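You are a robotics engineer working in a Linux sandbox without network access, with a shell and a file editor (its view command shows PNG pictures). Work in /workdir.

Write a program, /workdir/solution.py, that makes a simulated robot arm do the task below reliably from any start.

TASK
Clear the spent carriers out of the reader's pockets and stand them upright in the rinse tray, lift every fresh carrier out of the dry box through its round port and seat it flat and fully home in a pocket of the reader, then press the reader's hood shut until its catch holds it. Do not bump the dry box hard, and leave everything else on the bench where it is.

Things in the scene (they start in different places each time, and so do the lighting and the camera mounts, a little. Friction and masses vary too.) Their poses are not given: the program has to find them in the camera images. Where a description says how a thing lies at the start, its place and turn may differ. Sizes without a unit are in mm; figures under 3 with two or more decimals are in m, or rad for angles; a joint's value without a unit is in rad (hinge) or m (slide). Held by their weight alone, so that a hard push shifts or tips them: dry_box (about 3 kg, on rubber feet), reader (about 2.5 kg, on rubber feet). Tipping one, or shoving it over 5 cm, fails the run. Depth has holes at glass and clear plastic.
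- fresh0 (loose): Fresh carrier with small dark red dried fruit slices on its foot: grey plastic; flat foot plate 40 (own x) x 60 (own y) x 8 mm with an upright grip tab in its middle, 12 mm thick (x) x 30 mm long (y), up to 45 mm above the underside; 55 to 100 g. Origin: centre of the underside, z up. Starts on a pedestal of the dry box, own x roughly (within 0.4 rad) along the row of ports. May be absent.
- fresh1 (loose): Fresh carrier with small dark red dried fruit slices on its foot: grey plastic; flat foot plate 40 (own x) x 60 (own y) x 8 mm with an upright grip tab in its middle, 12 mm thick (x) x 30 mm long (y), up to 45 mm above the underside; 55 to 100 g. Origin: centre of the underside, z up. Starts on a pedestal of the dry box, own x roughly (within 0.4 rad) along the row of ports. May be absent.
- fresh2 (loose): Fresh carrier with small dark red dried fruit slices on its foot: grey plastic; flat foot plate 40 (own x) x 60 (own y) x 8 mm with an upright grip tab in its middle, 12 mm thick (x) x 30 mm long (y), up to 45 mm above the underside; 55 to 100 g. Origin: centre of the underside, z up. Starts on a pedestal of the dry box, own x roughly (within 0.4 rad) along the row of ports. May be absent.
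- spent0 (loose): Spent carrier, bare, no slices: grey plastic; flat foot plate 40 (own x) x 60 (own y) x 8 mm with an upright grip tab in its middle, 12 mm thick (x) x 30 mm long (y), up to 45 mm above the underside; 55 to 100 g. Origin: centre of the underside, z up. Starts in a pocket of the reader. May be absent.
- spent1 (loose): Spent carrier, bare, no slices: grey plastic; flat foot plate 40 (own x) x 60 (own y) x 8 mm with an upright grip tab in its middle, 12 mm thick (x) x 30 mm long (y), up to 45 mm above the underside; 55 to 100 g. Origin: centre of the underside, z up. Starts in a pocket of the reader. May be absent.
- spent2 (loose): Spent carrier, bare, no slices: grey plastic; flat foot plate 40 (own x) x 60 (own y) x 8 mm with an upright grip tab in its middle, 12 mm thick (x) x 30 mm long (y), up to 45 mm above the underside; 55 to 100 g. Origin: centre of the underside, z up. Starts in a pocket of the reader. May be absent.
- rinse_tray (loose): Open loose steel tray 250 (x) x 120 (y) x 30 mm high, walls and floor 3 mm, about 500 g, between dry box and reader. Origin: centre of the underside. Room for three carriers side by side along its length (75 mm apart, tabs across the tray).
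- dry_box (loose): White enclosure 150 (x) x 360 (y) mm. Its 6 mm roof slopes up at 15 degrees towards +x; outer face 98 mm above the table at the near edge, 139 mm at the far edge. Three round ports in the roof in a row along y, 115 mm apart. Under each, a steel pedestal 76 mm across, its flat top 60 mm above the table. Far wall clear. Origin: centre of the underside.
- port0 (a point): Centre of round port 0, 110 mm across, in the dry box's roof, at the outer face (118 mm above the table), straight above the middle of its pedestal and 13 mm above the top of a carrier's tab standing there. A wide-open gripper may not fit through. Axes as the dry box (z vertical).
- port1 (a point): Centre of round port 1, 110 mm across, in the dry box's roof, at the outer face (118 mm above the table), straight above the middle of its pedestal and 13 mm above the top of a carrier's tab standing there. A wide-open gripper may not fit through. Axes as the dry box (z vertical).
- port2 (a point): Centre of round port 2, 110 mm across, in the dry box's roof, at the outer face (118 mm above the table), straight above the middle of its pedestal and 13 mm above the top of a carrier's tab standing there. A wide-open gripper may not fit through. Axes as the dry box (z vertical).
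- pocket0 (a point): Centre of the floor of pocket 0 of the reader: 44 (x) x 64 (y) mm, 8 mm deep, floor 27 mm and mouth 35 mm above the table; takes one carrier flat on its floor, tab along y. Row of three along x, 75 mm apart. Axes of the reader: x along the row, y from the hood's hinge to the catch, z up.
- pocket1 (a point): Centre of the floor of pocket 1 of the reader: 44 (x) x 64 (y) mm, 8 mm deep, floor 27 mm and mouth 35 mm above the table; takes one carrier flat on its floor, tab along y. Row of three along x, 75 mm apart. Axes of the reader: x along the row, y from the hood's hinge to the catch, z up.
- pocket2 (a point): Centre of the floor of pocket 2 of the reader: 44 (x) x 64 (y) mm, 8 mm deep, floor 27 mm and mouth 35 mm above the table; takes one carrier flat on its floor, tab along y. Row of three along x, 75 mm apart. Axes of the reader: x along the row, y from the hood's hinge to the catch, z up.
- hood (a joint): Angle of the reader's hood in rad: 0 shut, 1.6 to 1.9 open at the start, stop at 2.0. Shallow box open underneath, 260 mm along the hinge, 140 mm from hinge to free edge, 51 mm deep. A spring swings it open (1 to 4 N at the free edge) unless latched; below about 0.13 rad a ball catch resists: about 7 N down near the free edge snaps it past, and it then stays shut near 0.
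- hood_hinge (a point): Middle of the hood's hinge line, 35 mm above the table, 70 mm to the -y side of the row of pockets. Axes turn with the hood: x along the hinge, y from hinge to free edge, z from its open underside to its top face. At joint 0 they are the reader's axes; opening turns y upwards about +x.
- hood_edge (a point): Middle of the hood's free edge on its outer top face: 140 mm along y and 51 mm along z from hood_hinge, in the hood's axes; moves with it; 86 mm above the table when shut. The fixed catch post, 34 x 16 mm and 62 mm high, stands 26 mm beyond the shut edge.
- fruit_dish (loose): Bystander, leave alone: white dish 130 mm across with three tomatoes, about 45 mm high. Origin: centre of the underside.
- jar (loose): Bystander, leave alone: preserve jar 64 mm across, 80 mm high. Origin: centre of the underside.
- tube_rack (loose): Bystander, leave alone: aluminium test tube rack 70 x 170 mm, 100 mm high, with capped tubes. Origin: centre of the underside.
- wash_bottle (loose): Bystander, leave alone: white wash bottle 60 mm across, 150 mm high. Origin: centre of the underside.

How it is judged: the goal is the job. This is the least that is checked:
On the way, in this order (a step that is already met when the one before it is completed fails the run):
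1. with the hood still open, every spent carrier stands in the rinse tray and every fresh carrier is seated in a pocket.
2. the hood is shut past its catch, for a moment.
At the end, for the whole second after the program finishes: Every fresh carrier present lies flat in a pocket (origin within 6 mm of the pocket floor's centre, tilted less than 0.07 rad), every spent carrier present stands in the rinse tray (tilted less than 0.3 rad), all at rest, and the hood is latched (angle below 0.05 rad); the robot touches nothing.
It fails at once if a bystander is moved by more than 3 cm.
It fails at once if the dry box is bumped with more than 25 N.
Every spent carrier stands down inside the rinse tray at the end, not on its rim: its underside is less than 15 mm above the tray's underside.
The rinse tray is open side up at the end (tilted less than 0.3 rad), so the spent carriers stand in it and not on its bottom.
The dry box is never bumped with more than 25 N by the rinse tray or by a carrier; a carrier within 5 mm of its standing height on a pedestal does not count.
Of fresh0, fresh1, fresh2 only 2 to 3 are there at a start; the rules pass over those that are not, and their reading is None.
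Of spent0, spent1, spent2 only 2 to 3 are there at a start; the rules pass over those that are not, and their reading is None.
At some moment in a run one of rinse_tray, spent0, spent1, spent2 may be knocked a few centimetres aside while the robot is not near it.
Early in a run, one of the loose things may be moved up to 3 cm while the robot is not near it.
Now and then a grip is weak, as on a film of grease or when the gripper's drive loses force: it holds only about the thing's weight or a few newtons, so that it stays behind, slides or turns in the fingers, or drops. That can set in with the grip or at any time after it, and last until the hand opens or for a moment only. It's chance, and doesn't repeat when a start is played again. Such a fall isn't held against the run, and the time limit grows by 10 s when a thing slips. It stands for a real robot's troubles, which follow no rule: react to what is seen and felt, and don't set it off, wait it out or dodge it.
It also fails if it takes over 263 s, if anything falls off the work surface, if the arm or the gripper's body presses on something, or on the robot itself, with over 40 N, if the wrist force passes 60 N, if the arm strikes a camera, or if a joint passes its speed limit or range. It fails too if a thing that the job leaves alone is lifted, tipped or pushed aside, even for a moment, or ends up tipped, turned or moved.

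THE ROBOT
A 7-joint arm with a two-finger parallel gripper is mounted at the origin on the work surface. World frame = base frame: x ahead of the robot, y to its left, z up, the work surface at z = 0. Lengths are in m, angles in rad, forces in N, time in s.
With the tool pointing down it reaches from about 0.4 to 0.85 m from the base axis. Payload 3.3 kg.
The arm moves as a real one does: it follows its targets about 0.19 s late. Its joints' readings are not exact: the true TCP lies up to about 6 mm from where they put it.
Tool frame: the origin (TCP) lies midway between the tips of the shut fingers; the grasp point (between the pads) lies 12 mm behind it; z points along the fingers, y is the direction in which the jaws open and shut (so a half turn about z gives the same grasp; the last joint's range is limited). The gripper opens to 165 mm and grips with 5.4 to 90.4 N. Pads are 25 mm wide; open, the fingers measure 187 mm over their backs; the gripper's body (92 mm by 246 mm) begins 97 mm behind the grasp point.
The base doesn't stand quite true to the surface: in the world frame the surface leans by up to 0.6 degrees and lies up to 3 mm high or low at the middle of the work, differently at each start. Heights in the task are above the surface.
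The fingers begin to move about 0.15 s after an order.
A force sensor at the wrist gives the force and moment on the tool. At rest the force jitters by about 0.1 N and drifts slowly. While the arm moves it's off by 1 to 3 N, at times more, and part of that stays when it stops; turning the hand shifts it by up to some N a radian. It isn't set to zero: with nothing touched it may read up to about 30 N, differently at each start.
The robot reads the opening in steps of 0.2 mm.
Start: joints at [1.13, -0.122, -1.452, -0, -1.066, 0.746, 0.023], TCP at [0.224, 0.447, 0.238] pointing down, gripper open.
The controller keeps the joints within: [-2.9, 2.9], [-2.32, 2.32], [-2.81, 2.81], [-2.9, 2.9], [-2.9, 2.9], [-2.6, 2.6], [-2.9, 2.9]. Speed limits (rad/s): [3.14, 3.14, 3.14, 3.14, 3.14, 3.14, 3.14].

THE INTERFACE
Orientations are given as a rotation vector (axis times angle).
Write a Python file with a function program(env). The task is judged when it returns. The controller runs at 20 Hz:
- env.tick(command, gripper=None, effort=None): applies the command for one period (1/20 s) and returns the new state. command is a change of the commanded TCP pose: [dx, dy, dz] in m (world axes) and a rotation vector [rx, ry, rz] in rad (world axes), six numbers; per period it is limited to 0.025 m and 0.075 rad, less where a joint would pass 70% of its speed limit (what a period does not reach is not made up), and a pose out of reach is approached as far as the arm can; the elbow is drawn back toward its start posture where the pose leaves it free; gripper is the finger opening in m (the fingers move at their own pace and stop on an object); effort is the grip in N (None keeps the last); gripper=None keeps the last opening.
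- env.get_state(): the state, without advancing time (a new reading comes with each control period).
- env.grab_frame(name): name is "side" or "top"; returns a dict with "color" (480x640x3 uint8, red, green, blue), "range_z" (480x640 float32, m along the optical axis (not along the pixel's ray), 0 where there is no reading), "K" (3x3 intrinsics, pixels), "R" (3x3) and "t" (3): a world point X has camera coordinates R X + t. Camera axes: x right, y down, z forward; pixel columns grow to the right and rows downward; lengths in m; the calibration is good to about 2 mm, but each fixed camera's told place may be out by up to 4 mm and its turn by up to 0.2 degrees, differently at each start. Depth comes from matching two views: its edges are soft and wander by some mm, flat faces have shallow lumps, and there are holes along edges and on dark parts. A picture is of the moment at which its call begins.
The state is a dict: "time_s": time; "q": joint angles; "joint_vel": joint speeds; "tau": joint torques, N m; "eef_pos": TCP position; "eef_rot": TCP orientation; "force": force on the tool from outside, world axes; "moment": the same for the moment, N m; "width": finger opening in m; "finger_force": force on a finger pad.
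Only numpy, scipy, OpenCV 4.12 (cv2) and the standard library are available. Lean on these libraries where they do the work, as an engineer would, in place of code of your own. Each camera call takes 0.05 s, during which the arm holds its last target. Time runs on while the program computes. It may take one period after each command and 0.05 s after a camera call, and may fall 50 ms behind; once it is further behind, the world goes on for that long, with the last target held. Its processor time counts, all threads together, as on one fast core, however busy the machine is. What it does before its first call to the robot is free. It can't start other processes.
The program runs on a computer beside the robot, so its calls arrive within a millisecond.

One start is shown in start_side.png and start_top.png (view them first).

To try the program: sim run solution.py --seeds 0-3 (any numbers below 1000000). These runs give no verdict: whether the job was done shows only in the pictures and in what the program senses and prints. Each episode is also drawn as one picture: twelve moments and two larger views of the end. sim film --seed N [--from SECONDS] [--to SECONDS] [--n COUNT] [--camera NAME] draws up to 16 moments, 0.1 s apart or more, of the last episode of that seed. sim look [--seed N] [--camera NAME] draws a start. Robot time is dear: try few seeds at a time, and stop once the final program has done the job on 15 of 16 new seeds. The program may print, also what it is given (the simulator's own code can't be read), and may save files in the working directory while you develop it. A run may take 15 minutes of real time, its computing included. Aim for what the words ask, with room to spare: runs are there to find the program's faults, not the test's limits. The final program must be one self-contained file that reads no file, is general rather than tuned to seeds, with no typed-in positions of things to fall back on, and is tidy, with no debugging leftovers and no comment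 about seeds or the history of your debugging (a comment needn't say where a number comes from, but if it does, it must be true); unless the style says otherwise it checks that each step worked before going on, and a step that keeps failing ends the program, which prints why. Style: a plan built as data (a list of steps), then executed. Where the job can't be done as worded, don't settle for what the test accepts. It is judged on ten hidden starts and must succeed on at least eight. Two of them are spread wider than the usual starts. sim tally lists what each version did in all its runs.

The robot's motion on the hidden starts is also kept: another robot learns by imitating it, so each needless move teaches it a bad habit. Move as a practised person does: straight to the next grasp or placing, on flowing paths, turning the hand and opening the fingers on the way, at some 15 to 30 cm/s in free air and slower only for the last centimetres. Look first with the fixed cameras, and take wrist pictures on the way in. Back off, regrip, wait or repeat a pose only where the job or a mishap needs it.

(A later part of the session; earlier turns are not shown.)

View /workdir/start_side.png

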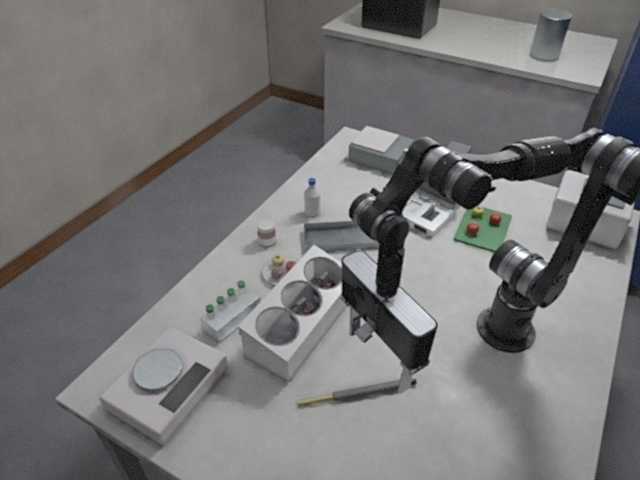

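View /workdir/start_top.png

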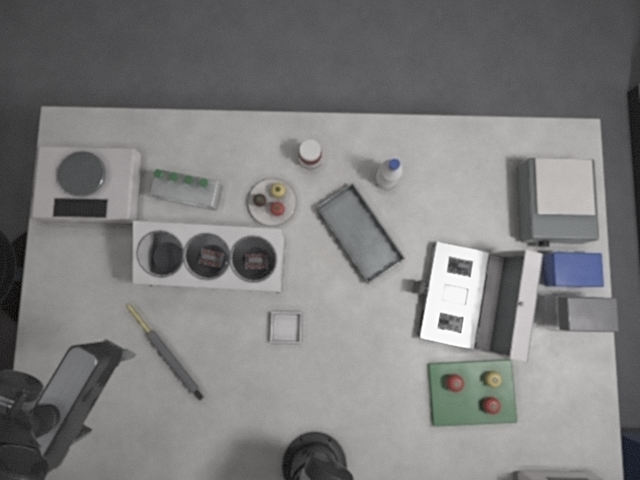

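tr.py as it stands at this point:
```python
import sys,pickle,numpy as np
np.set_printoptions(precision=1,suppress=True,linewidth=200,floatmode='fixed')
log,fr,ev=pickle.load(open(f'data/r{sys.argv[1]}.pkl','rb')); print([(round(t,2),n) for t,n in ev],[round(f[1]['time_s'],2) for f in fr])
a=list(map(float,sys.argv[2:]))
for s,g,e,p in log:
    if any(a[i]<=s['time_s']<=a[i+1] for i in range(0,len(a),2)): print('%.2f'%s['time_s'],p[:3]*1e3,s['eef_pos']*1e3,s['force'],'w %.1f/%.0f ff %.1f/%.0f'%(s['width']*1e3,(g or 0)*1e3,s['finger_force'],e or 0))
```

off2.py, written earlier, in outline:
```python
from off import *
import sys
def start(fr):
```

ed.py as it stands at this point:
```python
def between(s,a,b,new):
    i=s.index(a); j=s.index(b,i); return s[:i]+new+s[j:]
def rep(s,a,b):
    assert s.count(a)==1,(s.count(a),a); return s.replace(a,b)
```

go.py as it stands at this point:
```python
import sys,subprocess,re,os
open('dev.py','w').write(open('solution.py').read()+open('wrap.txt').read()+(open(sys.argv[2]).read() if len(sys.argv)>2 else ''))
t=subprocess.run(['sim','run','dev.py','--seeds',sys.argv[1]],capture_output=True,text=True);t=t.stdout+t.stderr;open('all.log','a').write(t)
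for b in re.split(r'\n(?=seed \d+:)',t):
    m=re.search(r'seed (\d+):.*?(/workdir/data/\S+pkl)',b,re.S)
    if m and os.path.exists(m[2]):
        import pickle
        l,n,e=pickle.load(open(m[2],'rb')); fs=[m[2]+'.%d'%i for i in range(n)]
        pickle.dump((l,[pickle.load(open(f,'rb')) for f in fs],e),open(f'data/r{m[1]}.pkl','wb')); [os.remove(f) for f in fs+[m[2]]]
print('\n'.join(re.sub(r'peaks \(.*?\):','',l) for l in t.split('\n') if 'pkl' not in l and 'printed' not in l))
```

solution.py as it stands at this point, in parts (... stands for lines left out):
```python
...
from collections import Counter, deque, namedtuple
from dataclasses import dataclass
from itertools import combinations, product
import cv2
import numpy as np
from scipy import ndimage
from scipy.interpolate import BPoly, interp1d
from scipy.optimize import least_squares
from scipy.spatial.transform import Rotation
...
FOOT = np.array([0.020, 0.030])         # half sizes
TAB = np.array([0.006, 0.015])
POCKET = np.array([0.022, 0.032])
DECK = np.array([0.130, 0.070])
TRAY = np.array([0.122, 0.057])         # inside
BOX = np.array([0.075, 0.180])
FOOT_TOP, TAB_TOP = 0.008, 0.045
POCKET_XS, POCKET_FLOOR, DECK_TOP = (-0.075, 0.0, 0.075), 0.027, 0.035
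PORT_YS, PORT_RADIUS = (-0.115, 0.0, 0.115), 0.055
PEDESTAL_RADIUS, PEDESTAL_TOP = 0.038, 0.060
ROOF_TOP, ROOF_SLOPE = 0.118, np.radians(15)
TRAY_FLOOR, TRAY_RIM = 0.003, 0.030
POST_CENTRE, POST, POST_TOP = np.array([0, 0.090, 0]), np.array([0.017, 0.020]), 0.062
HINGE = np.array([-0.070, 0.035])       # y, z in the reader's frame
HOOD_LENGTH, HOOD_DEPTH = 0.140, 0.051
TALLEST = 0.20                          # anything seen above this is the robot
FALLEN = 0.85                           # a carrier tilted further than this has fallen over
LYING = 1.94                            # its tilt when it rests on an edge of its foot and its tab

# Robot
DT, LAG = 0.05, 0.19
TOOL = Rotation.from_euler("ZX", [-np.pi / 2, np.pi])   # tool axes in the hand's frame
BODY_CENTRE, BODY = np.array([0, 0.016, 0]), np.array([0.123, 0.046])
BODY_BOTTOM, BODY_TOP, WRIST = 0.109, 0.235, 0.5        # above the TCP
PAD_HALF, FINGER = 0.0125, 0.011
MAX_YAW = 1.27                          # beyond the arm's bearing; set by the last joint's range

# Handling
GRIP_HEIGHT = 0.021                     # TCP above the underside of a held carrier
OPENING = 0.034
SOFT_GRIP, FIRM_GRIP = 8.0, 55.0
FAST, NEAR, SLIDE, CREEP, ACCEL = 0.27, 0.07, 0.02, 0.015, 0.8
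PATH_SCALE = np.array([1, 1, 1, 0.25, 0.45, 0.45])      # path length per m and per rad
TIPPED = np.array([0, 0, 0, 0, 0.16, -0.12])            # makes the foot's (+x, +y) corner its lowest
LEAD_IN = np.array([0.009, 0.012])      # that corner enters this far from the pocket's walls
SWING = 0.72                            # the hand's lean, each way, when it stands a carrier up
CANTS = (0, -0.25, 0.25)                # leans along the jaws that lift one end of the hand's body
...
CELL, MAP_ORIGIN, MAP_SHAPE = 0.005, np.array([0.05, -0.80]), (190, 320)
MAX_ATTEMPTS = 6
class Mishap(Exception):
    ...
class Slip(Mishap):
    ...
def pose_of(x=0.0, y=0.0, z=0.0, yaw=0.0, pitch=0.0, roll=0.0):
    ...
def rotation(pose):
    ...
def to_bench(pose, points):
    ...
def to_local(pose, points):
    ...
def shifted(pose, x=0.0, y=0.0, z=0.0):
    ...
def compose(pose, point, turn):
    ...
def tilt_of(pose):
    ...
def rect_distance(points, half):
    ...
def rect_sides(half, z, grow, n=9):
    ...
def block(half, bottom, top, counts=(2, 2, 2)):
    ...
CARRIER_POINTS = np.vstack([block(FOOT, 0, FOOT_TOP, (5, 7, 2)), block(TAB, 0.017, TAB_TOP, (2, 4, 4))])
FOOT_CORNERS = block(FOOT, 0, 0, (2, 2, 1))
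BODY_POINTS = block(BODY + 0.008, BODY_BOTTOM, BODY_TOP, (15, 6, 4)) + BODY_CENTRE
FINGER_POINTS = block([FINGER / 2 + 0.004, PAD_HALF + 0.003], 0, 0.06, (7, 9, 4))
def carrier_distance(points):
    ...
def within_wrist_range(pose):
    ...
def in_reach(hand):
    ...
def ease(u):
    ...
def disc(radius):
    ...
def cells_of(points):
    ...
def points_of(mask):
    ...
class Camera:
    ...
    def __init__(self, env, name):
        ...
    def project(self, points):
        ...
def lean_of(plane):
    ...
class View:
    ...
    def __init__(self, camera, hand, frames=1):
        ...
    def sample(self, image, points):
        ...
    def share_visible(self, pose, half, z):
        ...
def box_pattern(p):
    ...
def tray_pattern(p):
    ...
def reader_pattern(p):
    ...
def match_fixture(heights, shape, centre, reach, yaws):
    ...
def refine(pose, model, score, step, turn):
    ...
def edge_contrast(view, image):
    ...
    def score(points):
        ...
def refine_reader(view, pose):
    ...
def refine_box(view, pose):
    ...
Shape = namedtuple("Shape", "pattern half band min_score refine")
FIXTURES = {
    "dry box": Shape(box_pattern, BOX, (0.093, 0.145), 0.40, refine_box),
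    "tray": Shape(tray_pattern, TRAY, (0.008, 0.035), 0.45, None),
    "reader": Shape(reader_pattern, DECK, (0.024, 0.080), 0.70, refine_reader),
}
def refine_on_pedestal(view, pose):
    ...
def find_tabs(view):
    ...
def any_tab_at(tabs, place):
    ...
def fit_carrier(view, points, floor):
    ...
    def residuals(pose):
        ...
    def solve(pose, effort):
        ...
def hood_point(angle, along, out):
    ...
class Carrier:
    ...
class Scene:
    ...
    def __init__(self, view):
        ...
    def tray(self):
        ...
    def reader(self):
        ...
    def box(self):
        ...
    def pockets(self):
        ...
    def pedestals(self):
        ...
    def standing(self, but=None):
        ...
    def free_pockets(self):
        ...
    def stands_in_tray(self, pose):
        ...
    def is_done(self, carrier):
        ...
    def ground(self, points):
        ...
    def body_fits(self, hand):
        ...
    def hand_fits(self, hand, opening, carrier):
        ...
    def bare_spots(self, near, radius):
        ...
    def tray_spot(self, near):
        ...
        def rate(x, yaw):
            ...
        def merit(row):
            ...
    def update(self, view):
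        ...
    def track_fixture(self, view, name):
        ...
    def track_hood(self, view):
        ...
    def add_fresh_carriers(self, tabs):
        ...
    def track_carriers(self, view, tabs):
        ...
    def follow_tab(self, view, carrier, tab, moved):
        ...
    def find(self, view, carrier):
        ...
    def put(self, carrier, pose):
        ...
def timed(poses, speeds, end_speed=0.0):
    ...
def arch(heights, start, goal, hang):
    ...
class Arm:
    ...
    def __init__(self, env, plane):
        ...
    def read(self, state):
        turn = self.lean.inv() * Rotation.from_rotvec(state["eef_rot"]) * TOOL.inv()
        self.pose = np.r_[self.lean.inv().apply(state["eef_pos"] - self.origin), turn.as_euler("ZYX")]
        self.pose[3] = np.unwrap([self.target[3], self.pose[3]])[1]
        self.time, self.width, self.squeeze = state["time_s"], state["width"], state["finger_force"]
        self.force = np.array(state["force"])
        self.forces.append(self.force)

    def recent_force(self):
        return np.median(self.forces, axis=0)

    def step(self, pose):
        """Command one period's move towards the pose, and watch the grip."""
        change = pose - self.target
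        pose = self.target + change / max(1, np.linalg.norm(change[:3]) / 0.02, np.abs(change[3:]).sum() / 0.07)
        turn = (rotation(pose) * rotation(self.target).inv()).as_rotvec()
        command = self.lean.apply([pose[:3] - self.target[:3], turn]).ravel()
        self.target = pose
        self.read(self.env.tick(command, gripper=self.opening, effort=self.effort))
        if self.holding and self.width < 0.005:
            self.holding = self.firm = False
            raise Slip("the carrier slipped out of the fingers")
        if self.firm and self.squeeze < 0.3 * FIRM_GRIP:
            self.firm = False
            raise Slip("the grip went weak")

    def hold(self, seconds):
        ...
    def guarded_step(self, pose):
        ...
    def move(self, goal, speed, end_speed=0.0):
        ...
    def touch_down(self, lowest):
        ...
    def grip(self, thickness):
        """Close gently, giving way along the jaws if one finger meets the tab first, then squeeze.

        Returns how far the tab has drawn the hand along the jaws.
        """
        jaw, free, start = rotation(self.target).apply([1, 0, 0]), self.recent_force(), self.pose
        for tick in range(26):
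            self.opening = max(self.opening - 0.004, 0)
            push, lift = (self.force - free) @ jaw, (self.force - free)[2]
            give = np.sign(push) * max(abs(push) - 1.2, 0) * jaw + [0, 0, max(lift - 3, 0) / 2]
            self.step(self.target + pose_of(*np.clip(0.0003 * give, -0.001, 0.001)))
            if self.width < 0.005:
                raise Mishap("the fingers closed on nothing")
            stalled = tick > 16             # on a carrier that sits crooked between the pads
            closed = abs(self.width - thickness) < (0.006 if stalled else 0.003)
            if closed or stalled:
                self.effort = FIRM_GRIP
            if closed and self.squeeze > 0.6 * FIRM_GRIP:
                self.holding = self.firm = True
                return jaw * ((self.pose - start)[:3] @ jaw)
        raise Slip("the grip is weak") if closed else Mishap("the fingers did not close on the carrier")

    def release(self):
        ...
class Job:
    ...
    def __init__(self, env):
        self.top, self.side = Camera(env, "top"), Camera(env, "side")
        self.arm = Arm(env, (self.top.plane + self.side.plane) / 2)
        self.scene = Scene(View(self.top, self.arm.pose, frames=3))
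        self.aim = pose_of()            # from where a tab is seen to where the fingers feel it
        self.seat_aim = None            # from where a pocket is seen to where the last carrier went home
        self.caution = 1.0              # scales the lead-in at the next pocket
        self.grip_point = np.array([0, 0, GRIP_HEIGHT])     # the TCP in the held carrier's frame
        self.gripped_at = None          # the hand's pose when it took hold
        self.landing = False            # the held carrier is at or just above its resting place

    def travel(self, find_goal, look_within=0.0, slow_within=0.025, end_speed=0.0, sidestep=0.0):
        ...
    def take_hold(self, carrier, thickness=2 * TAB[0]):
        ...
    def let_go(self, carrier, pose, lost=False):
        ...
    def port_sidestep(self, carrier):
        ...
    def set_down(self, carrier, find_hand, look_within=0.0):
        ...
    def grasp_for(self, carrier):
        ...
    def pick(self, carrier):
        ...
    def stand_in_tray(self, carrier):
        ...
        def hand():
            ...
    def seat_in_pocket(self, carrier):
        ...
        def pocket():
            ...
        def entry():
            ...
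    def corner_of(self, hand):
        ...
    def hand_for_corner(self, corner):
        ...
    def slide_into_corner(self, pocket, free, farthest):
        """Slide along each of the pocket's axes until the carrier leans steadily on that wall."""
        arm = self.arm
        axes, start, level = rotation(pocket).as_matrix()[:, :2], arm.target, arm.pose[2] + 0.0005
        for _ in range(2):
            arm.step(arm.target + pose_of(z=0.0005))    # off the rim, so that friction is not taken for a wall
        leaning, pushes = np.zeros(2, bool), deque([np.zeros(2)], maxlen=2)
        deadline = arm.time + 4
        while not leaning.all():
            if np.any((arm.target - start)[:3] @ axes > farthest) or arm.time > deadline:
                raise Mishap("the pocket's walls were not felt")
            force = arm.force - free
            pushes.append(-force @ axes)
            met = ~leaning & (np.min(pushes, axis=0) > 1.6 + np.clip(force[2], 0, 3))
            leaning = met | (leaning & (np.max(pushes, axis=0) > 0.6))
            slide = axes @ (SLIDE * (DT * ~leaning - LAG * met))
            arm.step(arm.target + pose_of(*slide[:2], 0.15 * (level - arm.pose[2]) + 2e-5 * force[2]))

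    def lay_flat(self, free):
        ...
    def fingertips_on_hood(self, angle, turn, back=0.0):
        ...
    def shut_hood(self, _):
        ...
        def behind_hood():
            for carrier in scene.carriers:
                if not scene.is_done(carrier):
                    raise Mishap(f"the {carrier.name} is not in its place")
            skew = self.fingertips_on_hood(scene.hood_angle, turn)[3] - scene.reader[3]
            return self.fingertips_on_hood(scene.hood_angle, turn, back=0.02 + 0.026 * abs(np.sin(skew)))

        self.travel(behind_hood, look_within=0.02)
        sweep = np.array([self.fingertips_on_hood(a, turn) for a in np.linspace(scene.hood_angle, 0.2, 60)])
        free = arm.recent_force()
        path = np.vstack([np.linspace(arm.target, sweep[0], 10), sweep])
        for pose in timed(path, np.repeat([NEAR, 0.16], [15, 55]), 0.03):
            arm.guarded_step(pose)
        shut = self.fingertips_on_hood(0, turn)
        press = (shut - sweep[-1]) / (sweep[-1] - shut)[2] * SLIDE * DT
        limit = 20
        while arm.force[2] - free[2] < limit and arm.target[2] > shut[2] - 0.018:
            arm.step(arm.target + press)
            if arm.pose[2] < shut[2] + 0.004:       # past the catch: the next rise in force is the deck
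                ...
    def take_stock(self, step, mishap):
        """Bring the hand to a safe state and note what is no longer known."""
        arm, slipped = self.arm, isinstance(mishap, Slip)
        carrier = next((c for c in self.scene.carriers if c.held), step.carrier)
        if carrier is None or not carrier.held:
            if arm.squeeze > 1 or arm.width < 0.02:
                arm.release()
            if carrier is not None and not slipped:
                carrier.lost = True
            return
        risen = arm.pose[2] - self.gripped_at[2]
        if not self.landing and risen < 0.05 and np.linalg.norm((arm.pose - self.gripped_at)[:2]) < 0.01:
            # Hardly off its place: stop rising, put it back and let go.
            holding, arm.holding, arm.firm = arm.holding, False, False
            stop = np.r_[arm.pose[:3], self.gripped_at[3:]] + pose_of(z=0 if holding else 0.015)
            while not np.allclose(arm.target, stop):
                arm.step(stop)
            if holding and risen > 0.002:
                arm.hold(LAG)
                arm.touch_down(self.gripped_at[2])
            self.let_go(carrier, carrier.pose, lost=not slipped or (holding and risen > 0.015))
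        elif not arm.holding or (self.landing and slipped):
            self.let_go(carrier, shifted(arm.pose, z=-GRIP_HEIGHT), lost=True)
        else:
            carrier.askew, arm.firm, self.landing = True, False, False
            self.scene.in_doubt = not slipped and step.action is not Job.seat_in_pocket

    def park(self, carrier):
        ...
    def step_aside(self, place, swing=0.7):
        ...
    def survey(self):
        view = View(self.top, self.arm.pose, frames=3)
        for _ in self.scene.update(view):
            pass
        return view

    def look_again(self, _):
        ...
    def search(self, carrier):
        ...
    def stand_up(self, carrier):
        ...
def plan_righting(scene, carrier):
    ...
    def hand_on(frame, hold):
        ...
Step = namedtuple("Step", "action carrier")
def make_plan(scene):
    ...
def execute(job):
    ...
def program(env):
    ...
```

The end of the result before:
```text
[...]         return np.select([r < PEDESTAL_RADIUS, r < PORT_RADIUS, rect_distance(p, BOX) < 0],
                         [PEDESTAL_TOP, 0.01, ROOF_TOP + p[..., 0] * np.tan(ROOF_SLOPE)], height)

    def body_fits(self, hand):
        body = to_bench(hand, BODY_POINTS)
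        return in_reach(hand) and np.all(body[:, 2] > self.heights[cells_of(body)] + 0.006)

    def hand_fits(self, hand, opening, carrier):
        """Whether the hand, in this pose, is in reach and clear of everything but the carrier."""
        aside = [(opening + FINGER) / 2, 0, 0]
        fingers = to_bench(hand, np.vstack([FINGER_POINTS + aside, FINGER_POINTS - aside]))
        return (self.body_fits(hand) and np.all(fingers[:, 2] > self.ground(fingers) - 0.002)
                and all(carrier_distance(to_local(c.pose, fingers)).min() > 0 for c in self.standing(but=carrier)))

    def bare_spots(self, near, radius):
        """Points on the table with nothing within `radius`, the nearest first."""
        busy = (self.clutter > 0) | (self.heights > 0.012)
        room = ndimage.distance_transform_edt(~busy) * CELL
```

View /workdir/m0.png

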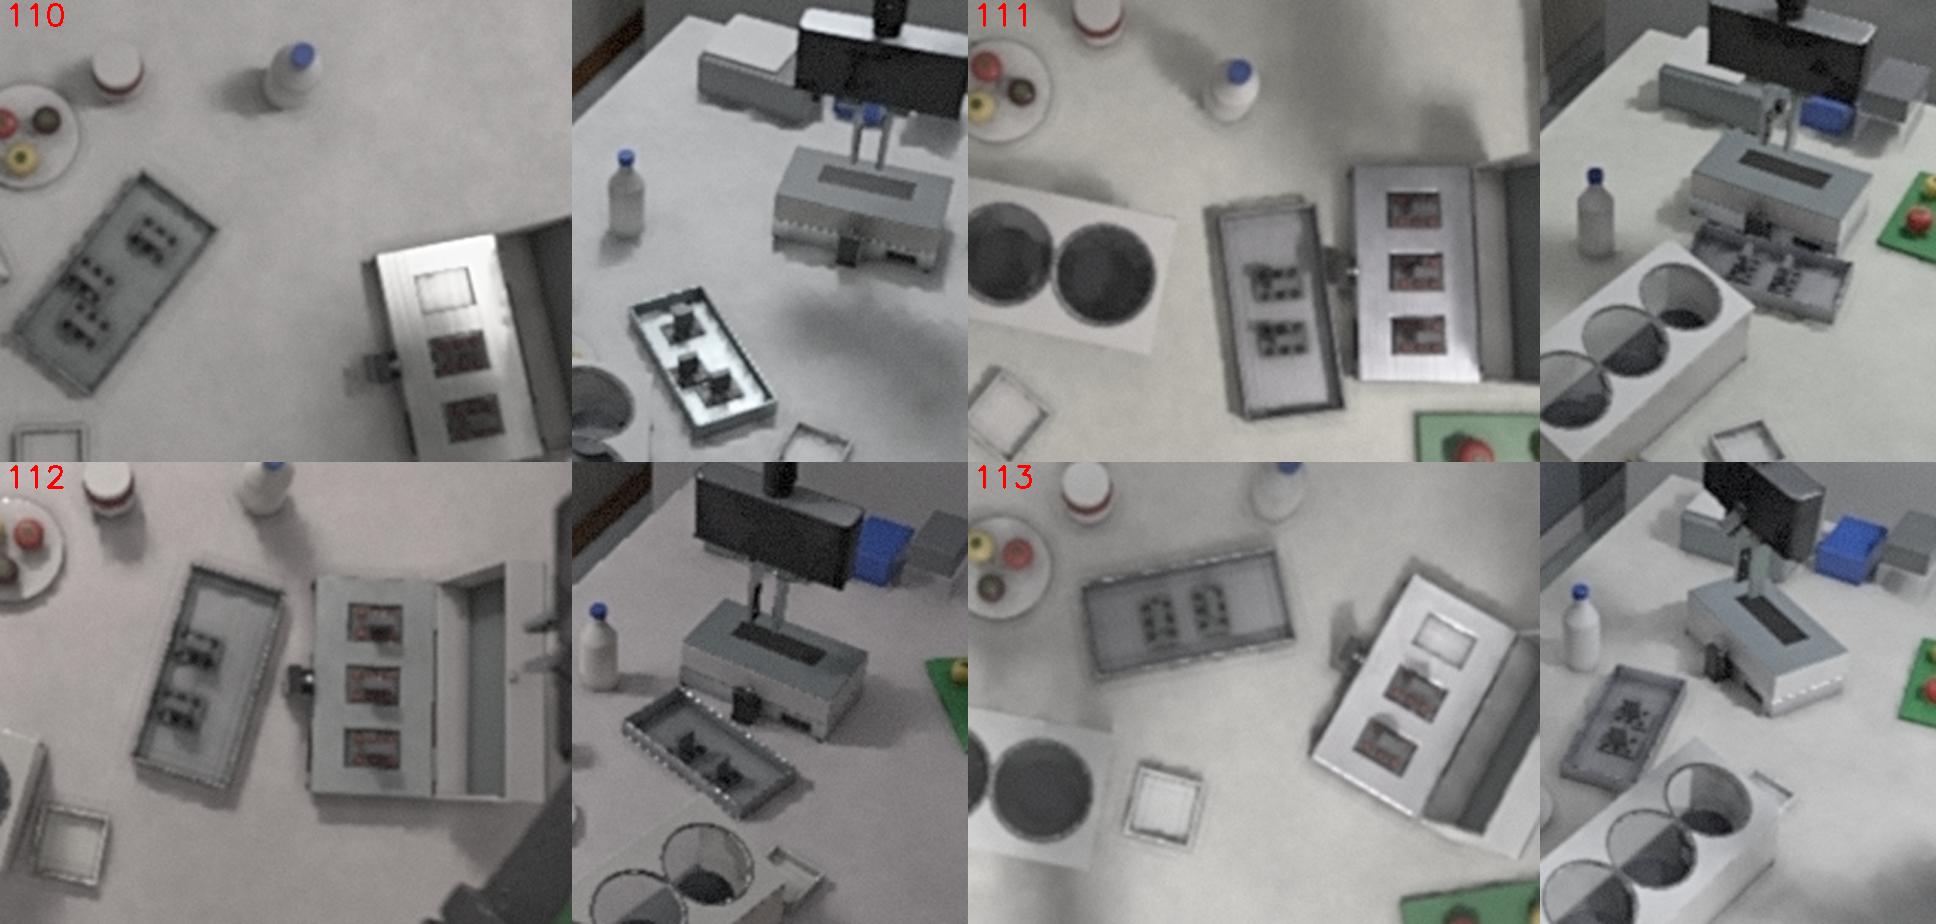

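```bash
cd /workdir; python3 tr.py 110 28.2 29.6 | cut -c1-120; python3 tr.py 112 35.7 38.15 | cut -c1-120
```

```text
[(0.15, 'pick'), (5.2, 'take_hold'), (5.8, 'stand_in_tray'), (6.65, 'pick'), (7.45, 'take_hold'), (7.95, 'stand_in_tray'
28.20 [ 466.2 -323.3   48.0] [ 465.6 -322.0   54.6] [-9.2  0.7 -1.1] w 18.4/4 ff 0.0/8
28.25 [ 466.2 -323.3   48.0] [ 466.0 -322.3   54.6] [-9.3  0.7 -1.3] w 14.4/0 ff 0.1/8
28.30 [ 466.2 -323.3   48.0] [ 466.7 -322.8   54.6] [-9.2  0.8 -1.7] w 11.7/0 ff 55.0/55
28.35 [ 466.2 -323.3   49.1] [ 466.7 -322.9   54.6] [-9.1  0.7 -0.9] w 11.7/0 ff 55.0/55
28.40 [ 466.2 -323.3   52.0] [ 466.7 -322.9   54.6] [-9.1  1.0 -0.7] w 11.7/0 ff 55.0/55
28.45 [ 466.2 -323.3   56.6] [ 466.7 -322.9   54.6] [-9.0  0.8 -0.9] w 11.7/0 ff 55.0/55
28.50 [ 466.2 -323.3   61.7] [ 466.1 -322.5   54.6] [-9.7  1.0 -1.5] w 11.7/0 ff 55.0/55
28.55 [ 466.2 -323.3   68.4] [ 465.8 -322.2   55.6] [-7.2  0.9 -4.8] w 11.9/0 ff 30.8/55
28.60 [ 466.2 -323.3   77.0] [ 465.2 -321.9   58.8] [-8.1  0.9 -3.3] w 12.1/0 ff 8.4/55
28.65 [ 465.6 -322.0   57.1] [ 464.5 -321.4   63.7] [-9.6  1.8 -2.2] w 11.9/0 ff 6.8/55
28.70 [ 465.5 -321.9   54.9] [ 464.4 -321.5   68.5] [-9.7  0.6  2.2] w 7.0/0 ff 0.0/55
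28.75 [ 465.5 -321.9   54.9] [ 464.6 -321.8   69.1] [-9.3  0.9 -0.1] w 2.5/0 ff 0.0/55
28.80 [ 465.5 -321.9   54.9] [ 464.9 -321.9   68.0] [-9.3  0.7 -0.5] w 0.9/0 ff 0.0/55
28.85 [ 465.5 -321.9   54.9] [ 465.0 -322.0   66.8] [-9.3  0.8  8.1] w 0.5/0 ff 5.6/55
28.90 [ 465.5 -321.9   54.9] [ 465.0 -322.0   66.7] [-9.5  1.4 11.9] w 0.5/0 ff 6.4/55
28.95 [ 465.5 -321.9   54.2] [ 465.0 -322.0   66.7] [-10.4   1.7  13.8] w 0.5/0 ff 7.5/55
29.00 [ 465.5 -321.9   57.8] [ 465.0 -322.0   66.7] [-10.8   2.2  15.4] w 0.5/0 ff 8.2/55
29.05 [ 465.5 -321.9   57.8] [ 465.0 -322.0   66.7] [-10.7   2.0  13.0] w 0.5/19 ff 7.0/55
29.10 [ 465.5 -321.9   57.8] [ 465.0 -322.0   66.7] [-10.4   1.7  10.2] w 0.5/19 ff 5.6/55
29.15 [ 465.5 -321.9   57.8] [ 465.0 -322.0   66.8] [-10.4   1.5   8.9] w 0.5/19 ff 5.0/55
29.20 [ 465.5 -321.9   57.8] [ 463.8 -322.2   67.0] [-14.8   2.5  16.5] w 6.1/19 ff 8.8/55
29.25 [ 465.5 -321.9   57.8] [ 461.9 -322.7   67.5] [-15.5   4.4  18.6] w 14.0/19 ff 9.4/55
29.30 [ 466.0 -322.3   54.5] [ 460.6 -322.8   67.6] [-17.2   3.2  18.1] w 16.9/34 ff 9.7/8
29.40 [ 466.5 -322.7   51.3] [ 460.8 -322.8   67.7] [-16.2   3.3  21.0] w 18.4/34 ff 10.9/8
29.45 [ 461.2 -322.8   63.9] [ 460.9 -322.8   68.1] [-18.5   5.2  35.0] w 24.1/34 ff 17.5/8
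29.50 [ 461.2 -322.8   63.9] [ 461.7 -322.9   68.8] [-13.9   4.6  25.6] w 30.6/34 ff 12.6/8
29.55 [ 461.2 -322.8   63.9] [ 462.7 -322.4   69.5] [-10.6   1.5  10.2] w 32.8/34 ff 5.1/8
29.60 [ 461.2 -322.8   63.9] [ 463.2 -322.1   69.9] [-7.5  3.3  2.3] w 33.5/34 ff 1.4/8
[(0.15, 'pick'), (5.22, 'take_hold'), (5.82, 'stand_in_tray'), (6.67, 'pick'), (7.42, 'take_hold'), (7.92, 'stand_in_tra
35.72 [ 462.6 -240.8   60.6] [ 462.3 -239.9   67.0] [ 7.2 -1.7 -6.3] w 11.7/0 ff 55.0/55
35.77 [ 462.6 -240.8   59.8] [ 462.4 -240.0   66.0] [ 7.2 -2.0 -6.2] w 11.7/0 ff 55.0/55
35.82 [ 462.6 -240.8   59.1] [ 462.5 -240.0   65.1] [ 7.4 -2.1 -5.8] w 11.7/0 ff 55.0/55
35.87 [ 462.6 -240.8   58.3] [ 462.5 -240.0   64.3] [ 7.6 -2.1 -5.8] w 11.7/0 ff 55.0/55
35.92 [ 462.6 -240.8   57.6] [ 462.5 -240.0   63.5] [ 7.3 -2.1 -6.1] w 11.7/0 ff 55.0/55
35.97 [ 462.6 -240.8   56.8] [ 462.5 -240.0   62.7] [ 7.3 -2.1 -6.2] w 11.7/0 ff 55.0/55
36.02 [ 462.6 -240.8   56.1] [ 462.5 -240.0   61.9] [ 7.4 -2.1 -6.0] w 11.7/0 ff 55.0/55
36.07 [ 462.6 -240.8   55.3] [ 462.5 -240.0   61.1] [ 7.4 -1.9 -6.1] w 11.7/0 ff 55.0/55
36.12 [ 462.6 -240.8   54.6] [ 462.5 -240.0   60.4] [ 7.5 -2.1 -6.0] w 11.7/0 ff 55.0/55
36.17 [ 462.6 -240.8   53.8] [ 462.6 -240.0   59.8] [ 6.8 -1.8 -2.4] w 11.7/0 ff 55.0/55
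36.22 [ 462.6 -240.8   57.4] [ 462.7 -240.1   59.6] [ 5.7 -1.8  1.2] w 11.7/0 ff 55.0/55
36.27 [ 462.6 -240.8   57.9] [ 462.7 -240.1   59.6] [ 5.5 -1.6  1.2] w 11.7/0 ff 55.0/55
36.32 [ 462.6 -240.8   58.4] [ 462.7 -240.0   59.5] [ 5.5 -1.6  1.1] w 11.7/0 ff 55.0/55
36.37 [ 461.6 -241.8   58.6] [ 462.7 -240.1   59.6] [ 5.5 -1.7  1.3] w 11.7/0 ff 55.0/55
36.42 [ 460.5 -242.7   58.9] [ 462.6 -240.1   59.6] [ 5.9 -1.4  1.2] w 11.7/0 ff 55.0/55
36.47 [ 459.5 -243.7   59.1] [ 462.6 -240.1   59.6] [ 6.4 -1.6  0.2] w 11.7/0 ff 55.0/55
36.52 [ 458.4 -244.6   59.3] [ 462.5 -240.1   59.7] [ 7.0 -1.5 -1.9] w 11.7/0 ff 55.0/55
36.57 [ 457.4 -245.6   59.4] [ 462.4 -240.1   59.9] [ 7.7 -1.8 -4.0] w 11.7/0 ff 55.0/55
36.62 [ 456.4 -246.6   59.5] [ 462.0 -240.2   60.1] [ 8.0 -2.0 -5.8] w 11.7/0 ff 55.0/55
36.67 [ 455.3 -247.5   59.5] [ 460.3 -241.0   60.3] [ 7.3 -0.8 -5.5] w 11.7/0 ff 55.0/55
36.72 [ 454.3 -248.5   59.5] [ 458.2 -243.1   60.5] [ 6.9 -1.7 -6.6] w 11.7/0 ff 55.0/55
36.77 [ 453.3 -249.4   59.4] [ 456.8 -245.1   60.9] [ 7.6 -2.8 -6.6] w 11.7/0 ff 55.0/55
36.82 [ 452.2 -250.4   59.3] [ 455.4 -247.0   61.4] [ 7.5 -2.2 -6.1] w 11.7/0 ff 55.0/55
36.87 [ 451.2 -251.4   59.1] [ 454.3 -248.7   61.9] [ 7.2 -2.6 -6.2] w 11.7/0 ff 55.0/55
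36.92 [ 450.1 -252.3   58.8] [ 453.5 -249.7   62.2] [ 7.7 -1.6 -6.3] w 11.7/0 ff 55.0/55
36.97 [ 449.1 -253.3   58.5] [ 452.5 -250.7   62.4] [ 7.4 -2.0 -6.2] w 11.7/0 ff 55.0/55
37.02 [ 448.1 -254.2   58.1] [ 451.5 -251.5   62.3] [ 7.2 -1.5 -6.3] w 11.7/0 ff 55.0/55
37.07 [ 447.0 -255.2   57.8] [ 450.5 -252.2   62.1] [ 7.2 -1.6 -6.2] w 11.7/0 ff 55.0/55
37.12 [ 446.0 -256.2   57.5] [ 449.4 -252.9   61.8] [ 7.4 -1.8 -6.0] w 11.7/0 ff 55.0/55
37.17 [ 444.9 -257.1   57.2] [ 448.4 -253.6   61.4] [ 7.6 -1.8 -5.8] w 11.7/0 ff 55.0/55
37.22 [ 443.9 -258.1   57.0] [ 447.6 -254.2   61.1] [ 8.3 -2.0 -5.9] w 11.7/0 ff 55.0/55
37.27 [ 442.9 -259.0   56.8] [ 447.5 -254.2   61.1] [ 8.0 -1.7 -5.4] w 11.7/0 ff 55.0/55
37.32 [ 441.8 -260.0   56.7] [ 447.5 -254.4   61.0] [ 8.4 -1.8 -5.4] w 11.7/0 ff 55.0/55
37.37 [ 440.8 -261.0   56.6] [ 447.3 -254.7   60.8] [ 9.5  0.6 -4.9] w 11.7/0 ff 55.0/55
37.42 [ 439.7 -261.9   56.5] [ 447.1 -256.2   60.8] [12.2 -0.4 -5.2] w 11.7/0 ff 55.0/55
37.47 [ 438.7 -262.9   56.4] [ 446.8 -256.7   60.9] [14.2  1.9 -5.2] w 11.7/0 ff 55.0/55
37.52 [ 442.5 -264.0   56.3] [ 446.6 -257.4   61.0] [15.8  2.5 -5.5] w 11.7/0 ff 55.1/55
37.57 [ 442.6 -260.2   56.1] [ 446.4 -257.9   61.2] [16.4  2.7 -4.6] w 11.7/0 ff 55.1/55
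37.62 [ 442.8 -260.1   55.9] [ 446.5 -258.2   61.2] [15.7  2.2 -4.2] w 11.7/0 ff 55.0/55
37.67 [ 443.2 -259.9   55.4] [ 446.6 -258.1   61.2] [14.5  1.3 -4.1] w 11.7/0 ff 55.0/55
37.72 [ 443.9 -259.5   54.6] [ 446.8 -258.0   61.0] [14.2  0.8 -1.3] w 11.7/0 ff 55.0/55
37.77 [ 444.6 -259.1   53.6] [ 447.0 -258.1   60.5] [14.1  0.3 -2.0] w 11.7/0 ff 55.0/55
37.82 [ 445.3 -258.7   52.6] [ 447.5 -258.1   59.9] [13.8  0.2 -1.9] w 11.7/0 ff 55.0/55
37.87 [ 445.9 -258.3   51.6] [ 448.1 -258.2   59.1] [13.2 -0.7 -2.5] w 11.7/0 ff 55.0/55
37.92 [ 446.4 -258.0   50.7] [ 448.8 -258.2   58.2] [12.4 -0.7 -0.8] w 11.7/0 ff 55.0/55
37.97 [ 446.7 -257.7   50.1] [ 449.6 -257.8   57.7] [11.5 -1.2  3.6] w 11.7/0 ff 55.0/55
38.02 [ 446.9 -257.7   49.8] [ 450.2 -257.3   57.5] [11.0 -0.8  7.8] w 11.7/0 ff 55.0/55
38.07 [ 447.3 -257.5   49.1] [ 450.8 -256.9   57.5] [10.0 -0.6 10.8] w 11.7/0 ff 55.0/55
38.12 [ 447.3 -257.5   51.9] [ 451.2 -256.6   57.6] [10.0 -0.7 12.8] w 11.7/0 ff 55.0/55
```

```bash
cd /workdir; cat > off7.py <<'E'
from off2 import *
np.set_printoptions(precision=1);rows=[]
for s in list(range(100,108))+[3,4,8,9,10,11,12,13,14,15,16,18,19,110,111,112,113]:
    log,fr,ev=pickle.load(open(f'data/r{s}.pkl','rb'));j=start(fr)
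    st=min((l[0] for l in log[-40:]),key=lambda x:x['eef_pos'][2]);j.arm.read(st);truth=j.arm.pose[2]-.086;o=[]
    for f in [fr[2]]+[f for f in fr[5:-2] if f[0]=='top']:
        v=view(j,[f]);p=S.to_local(j.arm.pose,v.points[v.height>.2]);p=p[(abs(abs(p[:,0])-.08)<.025)&(abs(p[:,1])<.012)&(abs(p[:,2]-.232)<.025)]
        o.append(np.median(p[:,2]) if len(p)>40 else np.nan)
        if len(o)==1:n=len(p)
    rows.append(np.array([truth,o[0],o[0]+truth,np.nanmedian(o[1:])+truth,st['eef_pos'][2]-.086])*1e3);print(s,rows[-1],n)
print(np.nanmean(rows,0),np.nanstd(rows,0))
E
python3 off7.py
```

```text
100 [ -2.8 230.5 227.7 229.1  -3.5] 463
101 [ -3.8 231.7 227.9 229.8  -5.4] 473
102 [ -9.1 236.9 227.7 229.2  -7.4] 445
103 [ -1.  232.8 231.8 231.   -6.7] 477
104 [ -7.1 233.9 226.8 228.3  -5.6] 477
105 [ -4.3 233.  228.7 228.4  -0.1] 475
106 [ -3.6 233.7 230.1 231.2  -6.1] 443
107 [ -4.3 231.4 227.1 227.9  -3.2] 441
3 [ -6.2 232.9 226.7 229.2  -8.3] 437
4 [ -2.8 230.9 228.1 228.1  -0.5] 429
8 [ -6.9 236.4 229.5 229.6  -3.6] 479
9 [ -2.8 229.9 227.2 227.7  -3.6] 463
10 [  3.2 229.6 232.8 231.6  -2. ] 432
11 [ -6.2 234.9 228.7 228.4  -6.1] 447
12 [ -7.  234.7 227.8 228.   -2.1] 479
13 [ -5.4 235.  229.6 229.4  -3.9] 443
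14 [ -5.7 233.5 227.8 228.7  -3.2] 466
15 [ -3.  233.  230.  229.2  -7.8] 437
16 [ -3.2 231.3 228.1 228.9   0.7] 441
18 [  4.3 227.5 231.8 230.9  -3.2] 422
19 [ -1.  230.5 229.5 229.2  -6.1] 461
110 [ -8.6 235.4 226.8 227.6  -5.3] 468
111 [ -6.7 233.3 226.6 227.4  -0.2] 464
112 [ -7.8 235.6 227.8 228.1  -5.8] 468
113 [ -4.6 233.2 228.6 229.7  -2.8] 436
[ -4.3 232.9 228.6 229.1  -4.1] [3.2 2.2 1.6 1.1 2.5]
```

```bash
cd /workdir; python3 - <<'E'
from ed import *
s=open('solution.py').read()
s=rep(s,"BODY_BOTTOM, BODY_TOP, WRIST = 0.109, 0.235, 0.5        # above the TCP","BODY_BOTTOM, BODY_TOP, WRIST = 0.105, 0.229, 0.5        # above the fingertips")
s=rep(s,"    def recent_force(self):",'''    def match_height(self, view):
        """Make the hand's height agree with the camera's, going by the flat top of the gripper's body."""
        p = to_local(self.pose, view.points[view.height > TALLEST]) - [0, 0, BODY_TOP]
        on_top = (np.abs(np.abs(p[:, 0]) - 0.08) < 0.025) & (np.abs(p[:, 1]) < 0.012) & (np.abs(p[:, 2]) < 0.025)
        if on_top.sum() > 100:
            error = pose_of(z=np.median(p[on_top, 2]))
            self.origin, self.pose, self.target = self.origin - error[:3], self.pose + error, self.target + error

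    def recent_force(self):''')
s=rep(s,"        self.scene = Scene(View(self.top, self.arm.pose, frames=3))\n","        view = View(self.top, self.arm.pose, frames=3)\n        self.arm.match_height(view)\n        self.scene = Scene(view)\n")
s=between(s,"            met = ~leaning &","            arm.step(arm.target + pose_of(*slide",'''            push = np.min(pushes, axis=0)
            friction = np.clip(force[2], 0, 3) + 0.6 * np.clip(push * leaning, 0, 7)[::-1]
            excess = np.where(leaning, 0, push - friction)
            met = (excess > 1.6) & (excess == excess.max())
            leaning = met | (leaning & (np.max(pushes, axis=0) > 0.6))
            slide = axes @ (SLIDE * (DT * ~leaning - LAG * met) - 5e-5 * leaning * np.maximum(push - 3, 0))
''')
s=between(s,"            holding, arm.holding, arm.firm = arm.holding","        elif not arm.holding or",'''            arm.holding = arm.firm = False
            stop = np.r_[arm.pose[:2], min(arm.target[2], arm.pose[2] + 0.018), self.gripped_at[3:]]
            for _ in range(6):
                arm.step(stop)
            lifted = arm.width > 0.005
            if lifted:
                arm.touch_down(self.gripped_at[2] + 0.004)
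            self.let_go(carrier, carrier.pose, lost=not slipped or (lifted and risen > 0.015))
''')
s=rep(s,"if arm.pose[2] < shut[2] + 0.004: ","if arm.pose[2] < shut[2] + 0.005: ")
s=rep(s,"self.width < 0.005:\n            self.holding","self.width < EMPTY:\n            self.holding")
s=rep(s,"self.width < 0.005","self.width < EMPTY");s=rep(s,"arm.width > 0.005","arm.width > EMPTY")
s=rep(s,"OPENING = 0.034\n","OPENING, EMPTY = 0.034, 0.005           # finger openings: to pass over a tab; with nothing held\n")
open('solution.py','w').write(s)
w=open('wrap.txt').read()
w=rep(w,"        return r\n","        if name in('slide_into_corner','lay_flat'): print('     ',name,round(self.corner_of(self.arm.pose)[2]*1e3-27,1),np.round(self.arm.force-a[-2 if name[0]=='s' else 0],1))\n        return r\n")
open('wrap.txt','w').write(w)
E
python3 go.py 110,112 odd.txt; python3 go.py 114-117
```

```text
seed 110: ran (70.06 s, 0.26 s of it while the program computed)
   {'wrist_N': 12.55, 'joint_speed': 0.29}
    6.3 s: stand_in_tray (spent carrier from pocket 0): the carrier slipped out of the fingers
    36.0 s: seat_in_pocket (fresh carrier from port 1): the carrier slipped out of the fingers
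          slide_into_corner 3.9 [2.9 9.7 7.7]
          lay_flat 0.8 [-1.7  4.5 11.4]
      37.9-47.0 seat aim [ 6.4 -0.   0. ] seat [8.7 1.  0. ]
          slide_into_corner 4.9 [ 2.5 10.1  8.1]
          lay_flat 0.9 [-2.1  4.9 11.3]
      53.1-62.4 seat aim [ 6.4 -0.   0. ] seat [9.1 2.5 0. ]
    done: carriers swapped and hood latched
seed 112: ran (87.03 s, 0.42 s of it while the program computed)
   {'wrist_N': 16.93, 'joint_speed': 0.3}
    6.3 s: stand_in_tray (spent carrier from pocket 1): the carrier slipped out of the fingers
    26.9 s: seat_in_pocket (fresh carrier from port 0): the carrier slipped out of the fingers
          slide_into_corner 5.1 [9.  4.3 0.1]
    35.8 s: seat_in_pocket (fresh carrier from port 0): the carrier caught on the pocket's rim
      35.8 park
      40.1 search
          slide_into_corner 4.6 [5.8 8.1 5.1]
          lay_flat 1.2 [1.8 4.2 8.5]
      45.8-51.2 seat aim [0.7 0.  0. ] seat [ 0.6 -4.4  0. ]
          slide_into_corner 4.2 [ 7.6 10.8  5.3]
          lay_flat 0.6 [1.3 3.  9.5]
      56.5-65.1 seat aim [0.7 0.  0. ] seat [-0.3 -9.8  0. ]
          slide_into_corner 4.9 [6.4 9.5 7.7]
          lay_flat 0.7 [1.4 3.9 9. ]
      70.7-79.4 seat aim [0.7 0.  0. ] seat [ -2.  -12.2   0. ]
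    the tray has moved
    done: carriers swapped and hood latched
seed 110 drawn, picture: /workdir/pics/film_77_110.png
seed 112 drawn, picture: /workdir/pics/film_77_112.png
2 run

seed 114: ran (46.49 s, 0.19 s of it while the program computed)
   {'wrist_N': 13.3, 'joint_speed': 0.27}
    the tray has moved
    the tray has moved
          slide_into_corner 4.5 [-9.8  0.9  9.3]
          lay_flat 1.5 [-6.3  1.1 10.8]
      22.9-28.9 seat aim [1.1 0.  0. ] seat [ 3.8 -3.9  0. ]
          slide_into_corner 3.5 [-9.5 -8.2  4.8]
          lay_flat 1.3 [-4.4 -0.7 12.2]
      32.5-39.0 seat aim [1.1 0.  0. ] seat [ 0.2 -3.   0. ]
    done: carriers swapped and hood latched
seed 115: ran (48.2 s, 0.2 s of it while the program computed)
   {'wrist_N': 16.65, 'joint_speed': 0.29}
          slide_into_corner 5.2 [-9.7 -4.9  8.9]
          lay_flat 2.4 [-6.   0.1 12.5]
      18.2-25.4 seat aim [ 3.7 -0.   0. ] seat [ 7.5 -5.   0. ]
    30.4 s: seat_in_pocket (fresh carrier from port 2): the grip went weak
          slide_into_corner 1.1 [ -6.  -10.8   1.7]
          lay_flat 2.5 [-5.5 -3.7 16.8]
      32.8-40.6 seat aim [ 3.7 -0.   0. ] seat [5.1 5.6 0. ]
    the tray has moved
    done: carriers swapped and hood latched
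seed 116: ran (78.07 s, 0.52 s of it while the program computed)
   {'wrist_N': 14.73, 'joint_speed': 0.26}
    11.7 s: stand_in_tray (spent carrier from pocket 1): the grip went weak
    28.4 s: seat_in_pocket (fresh carrier from port 0): the grip went weak
          slide_into_corner 3.8 [-12.3  -7.5   5.8]
          lay_flat 0.8 [-4.9 -0.7 11.8]
      30.7-37.3 seat aim [ 4.1 -0.   0. ] seat [ 4.6 -0.9  0. ]
    42.2 s: seat_in_pocket (fresh carrier from port 1): the grip went weak
      42.2 park
      46.5 search
          slide_into_corner 3.4 [-5.9 -4.1  1.2]
          lay_flat 0.9 [-5.1 -0.8 11.3]
      52.2-58.4 seat aim [ 4.1 -0.   0. ] seat [ 4.3 -3.1  0. ]
          slide_into_corner 3.9 [-8.4 -7.6  5.2]
          lay_flat 1.1 [-4.1 -1.8 10.1]
      62.9-70.5 seat aim [ 4.1 -0.   0. ] seat [ 3.8 -1.6  0. ]
    done: carriers swapped and hood latched
seed 117: ran (51.37 s, 0.17 s of it while the program computed)
   {'wrist_N': 13.42, 'joint_speed': 0.35}
          slide_into_corner 3.7 [-10.   -4.7   8.5]
          lay_flat 1.0 [-5.3  0.4 11.1]
      16.5-22.7 seat aim [-0.2 -0.   0. ] seat [ 4.1 -4.   0. ]
          slide_into_corner 3.2 [-5.3 -9.5  3.5]
          lay_flat 0.8 [-2.8 -2.  12.3]
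      26.4-33.0 seat aim [-0.2 -0.   0. ] seat [2.9 0.2 0. ]
          slide_into_corner 3.4 [-4.2 -8.5  2.1]
          lay_flat 1.0 [-2.9 -3.6  9.8]
      37.1-43.8 seat aim [-0.2 -0.   0. ] seat [2.4 1.8 0. ]
    done: carriers swapped and hood latched
seed 114 drawn, picture: /workdir/pics/film_81_114.png
seed 115 drawn, picture: /workdir/pics/film_81_115.png
seed 116 drawn, picture: /workdir/pics/film_81_116.png
seed 117 drawn, picture: /workdir/pics/film_81_117.png
4 run
```

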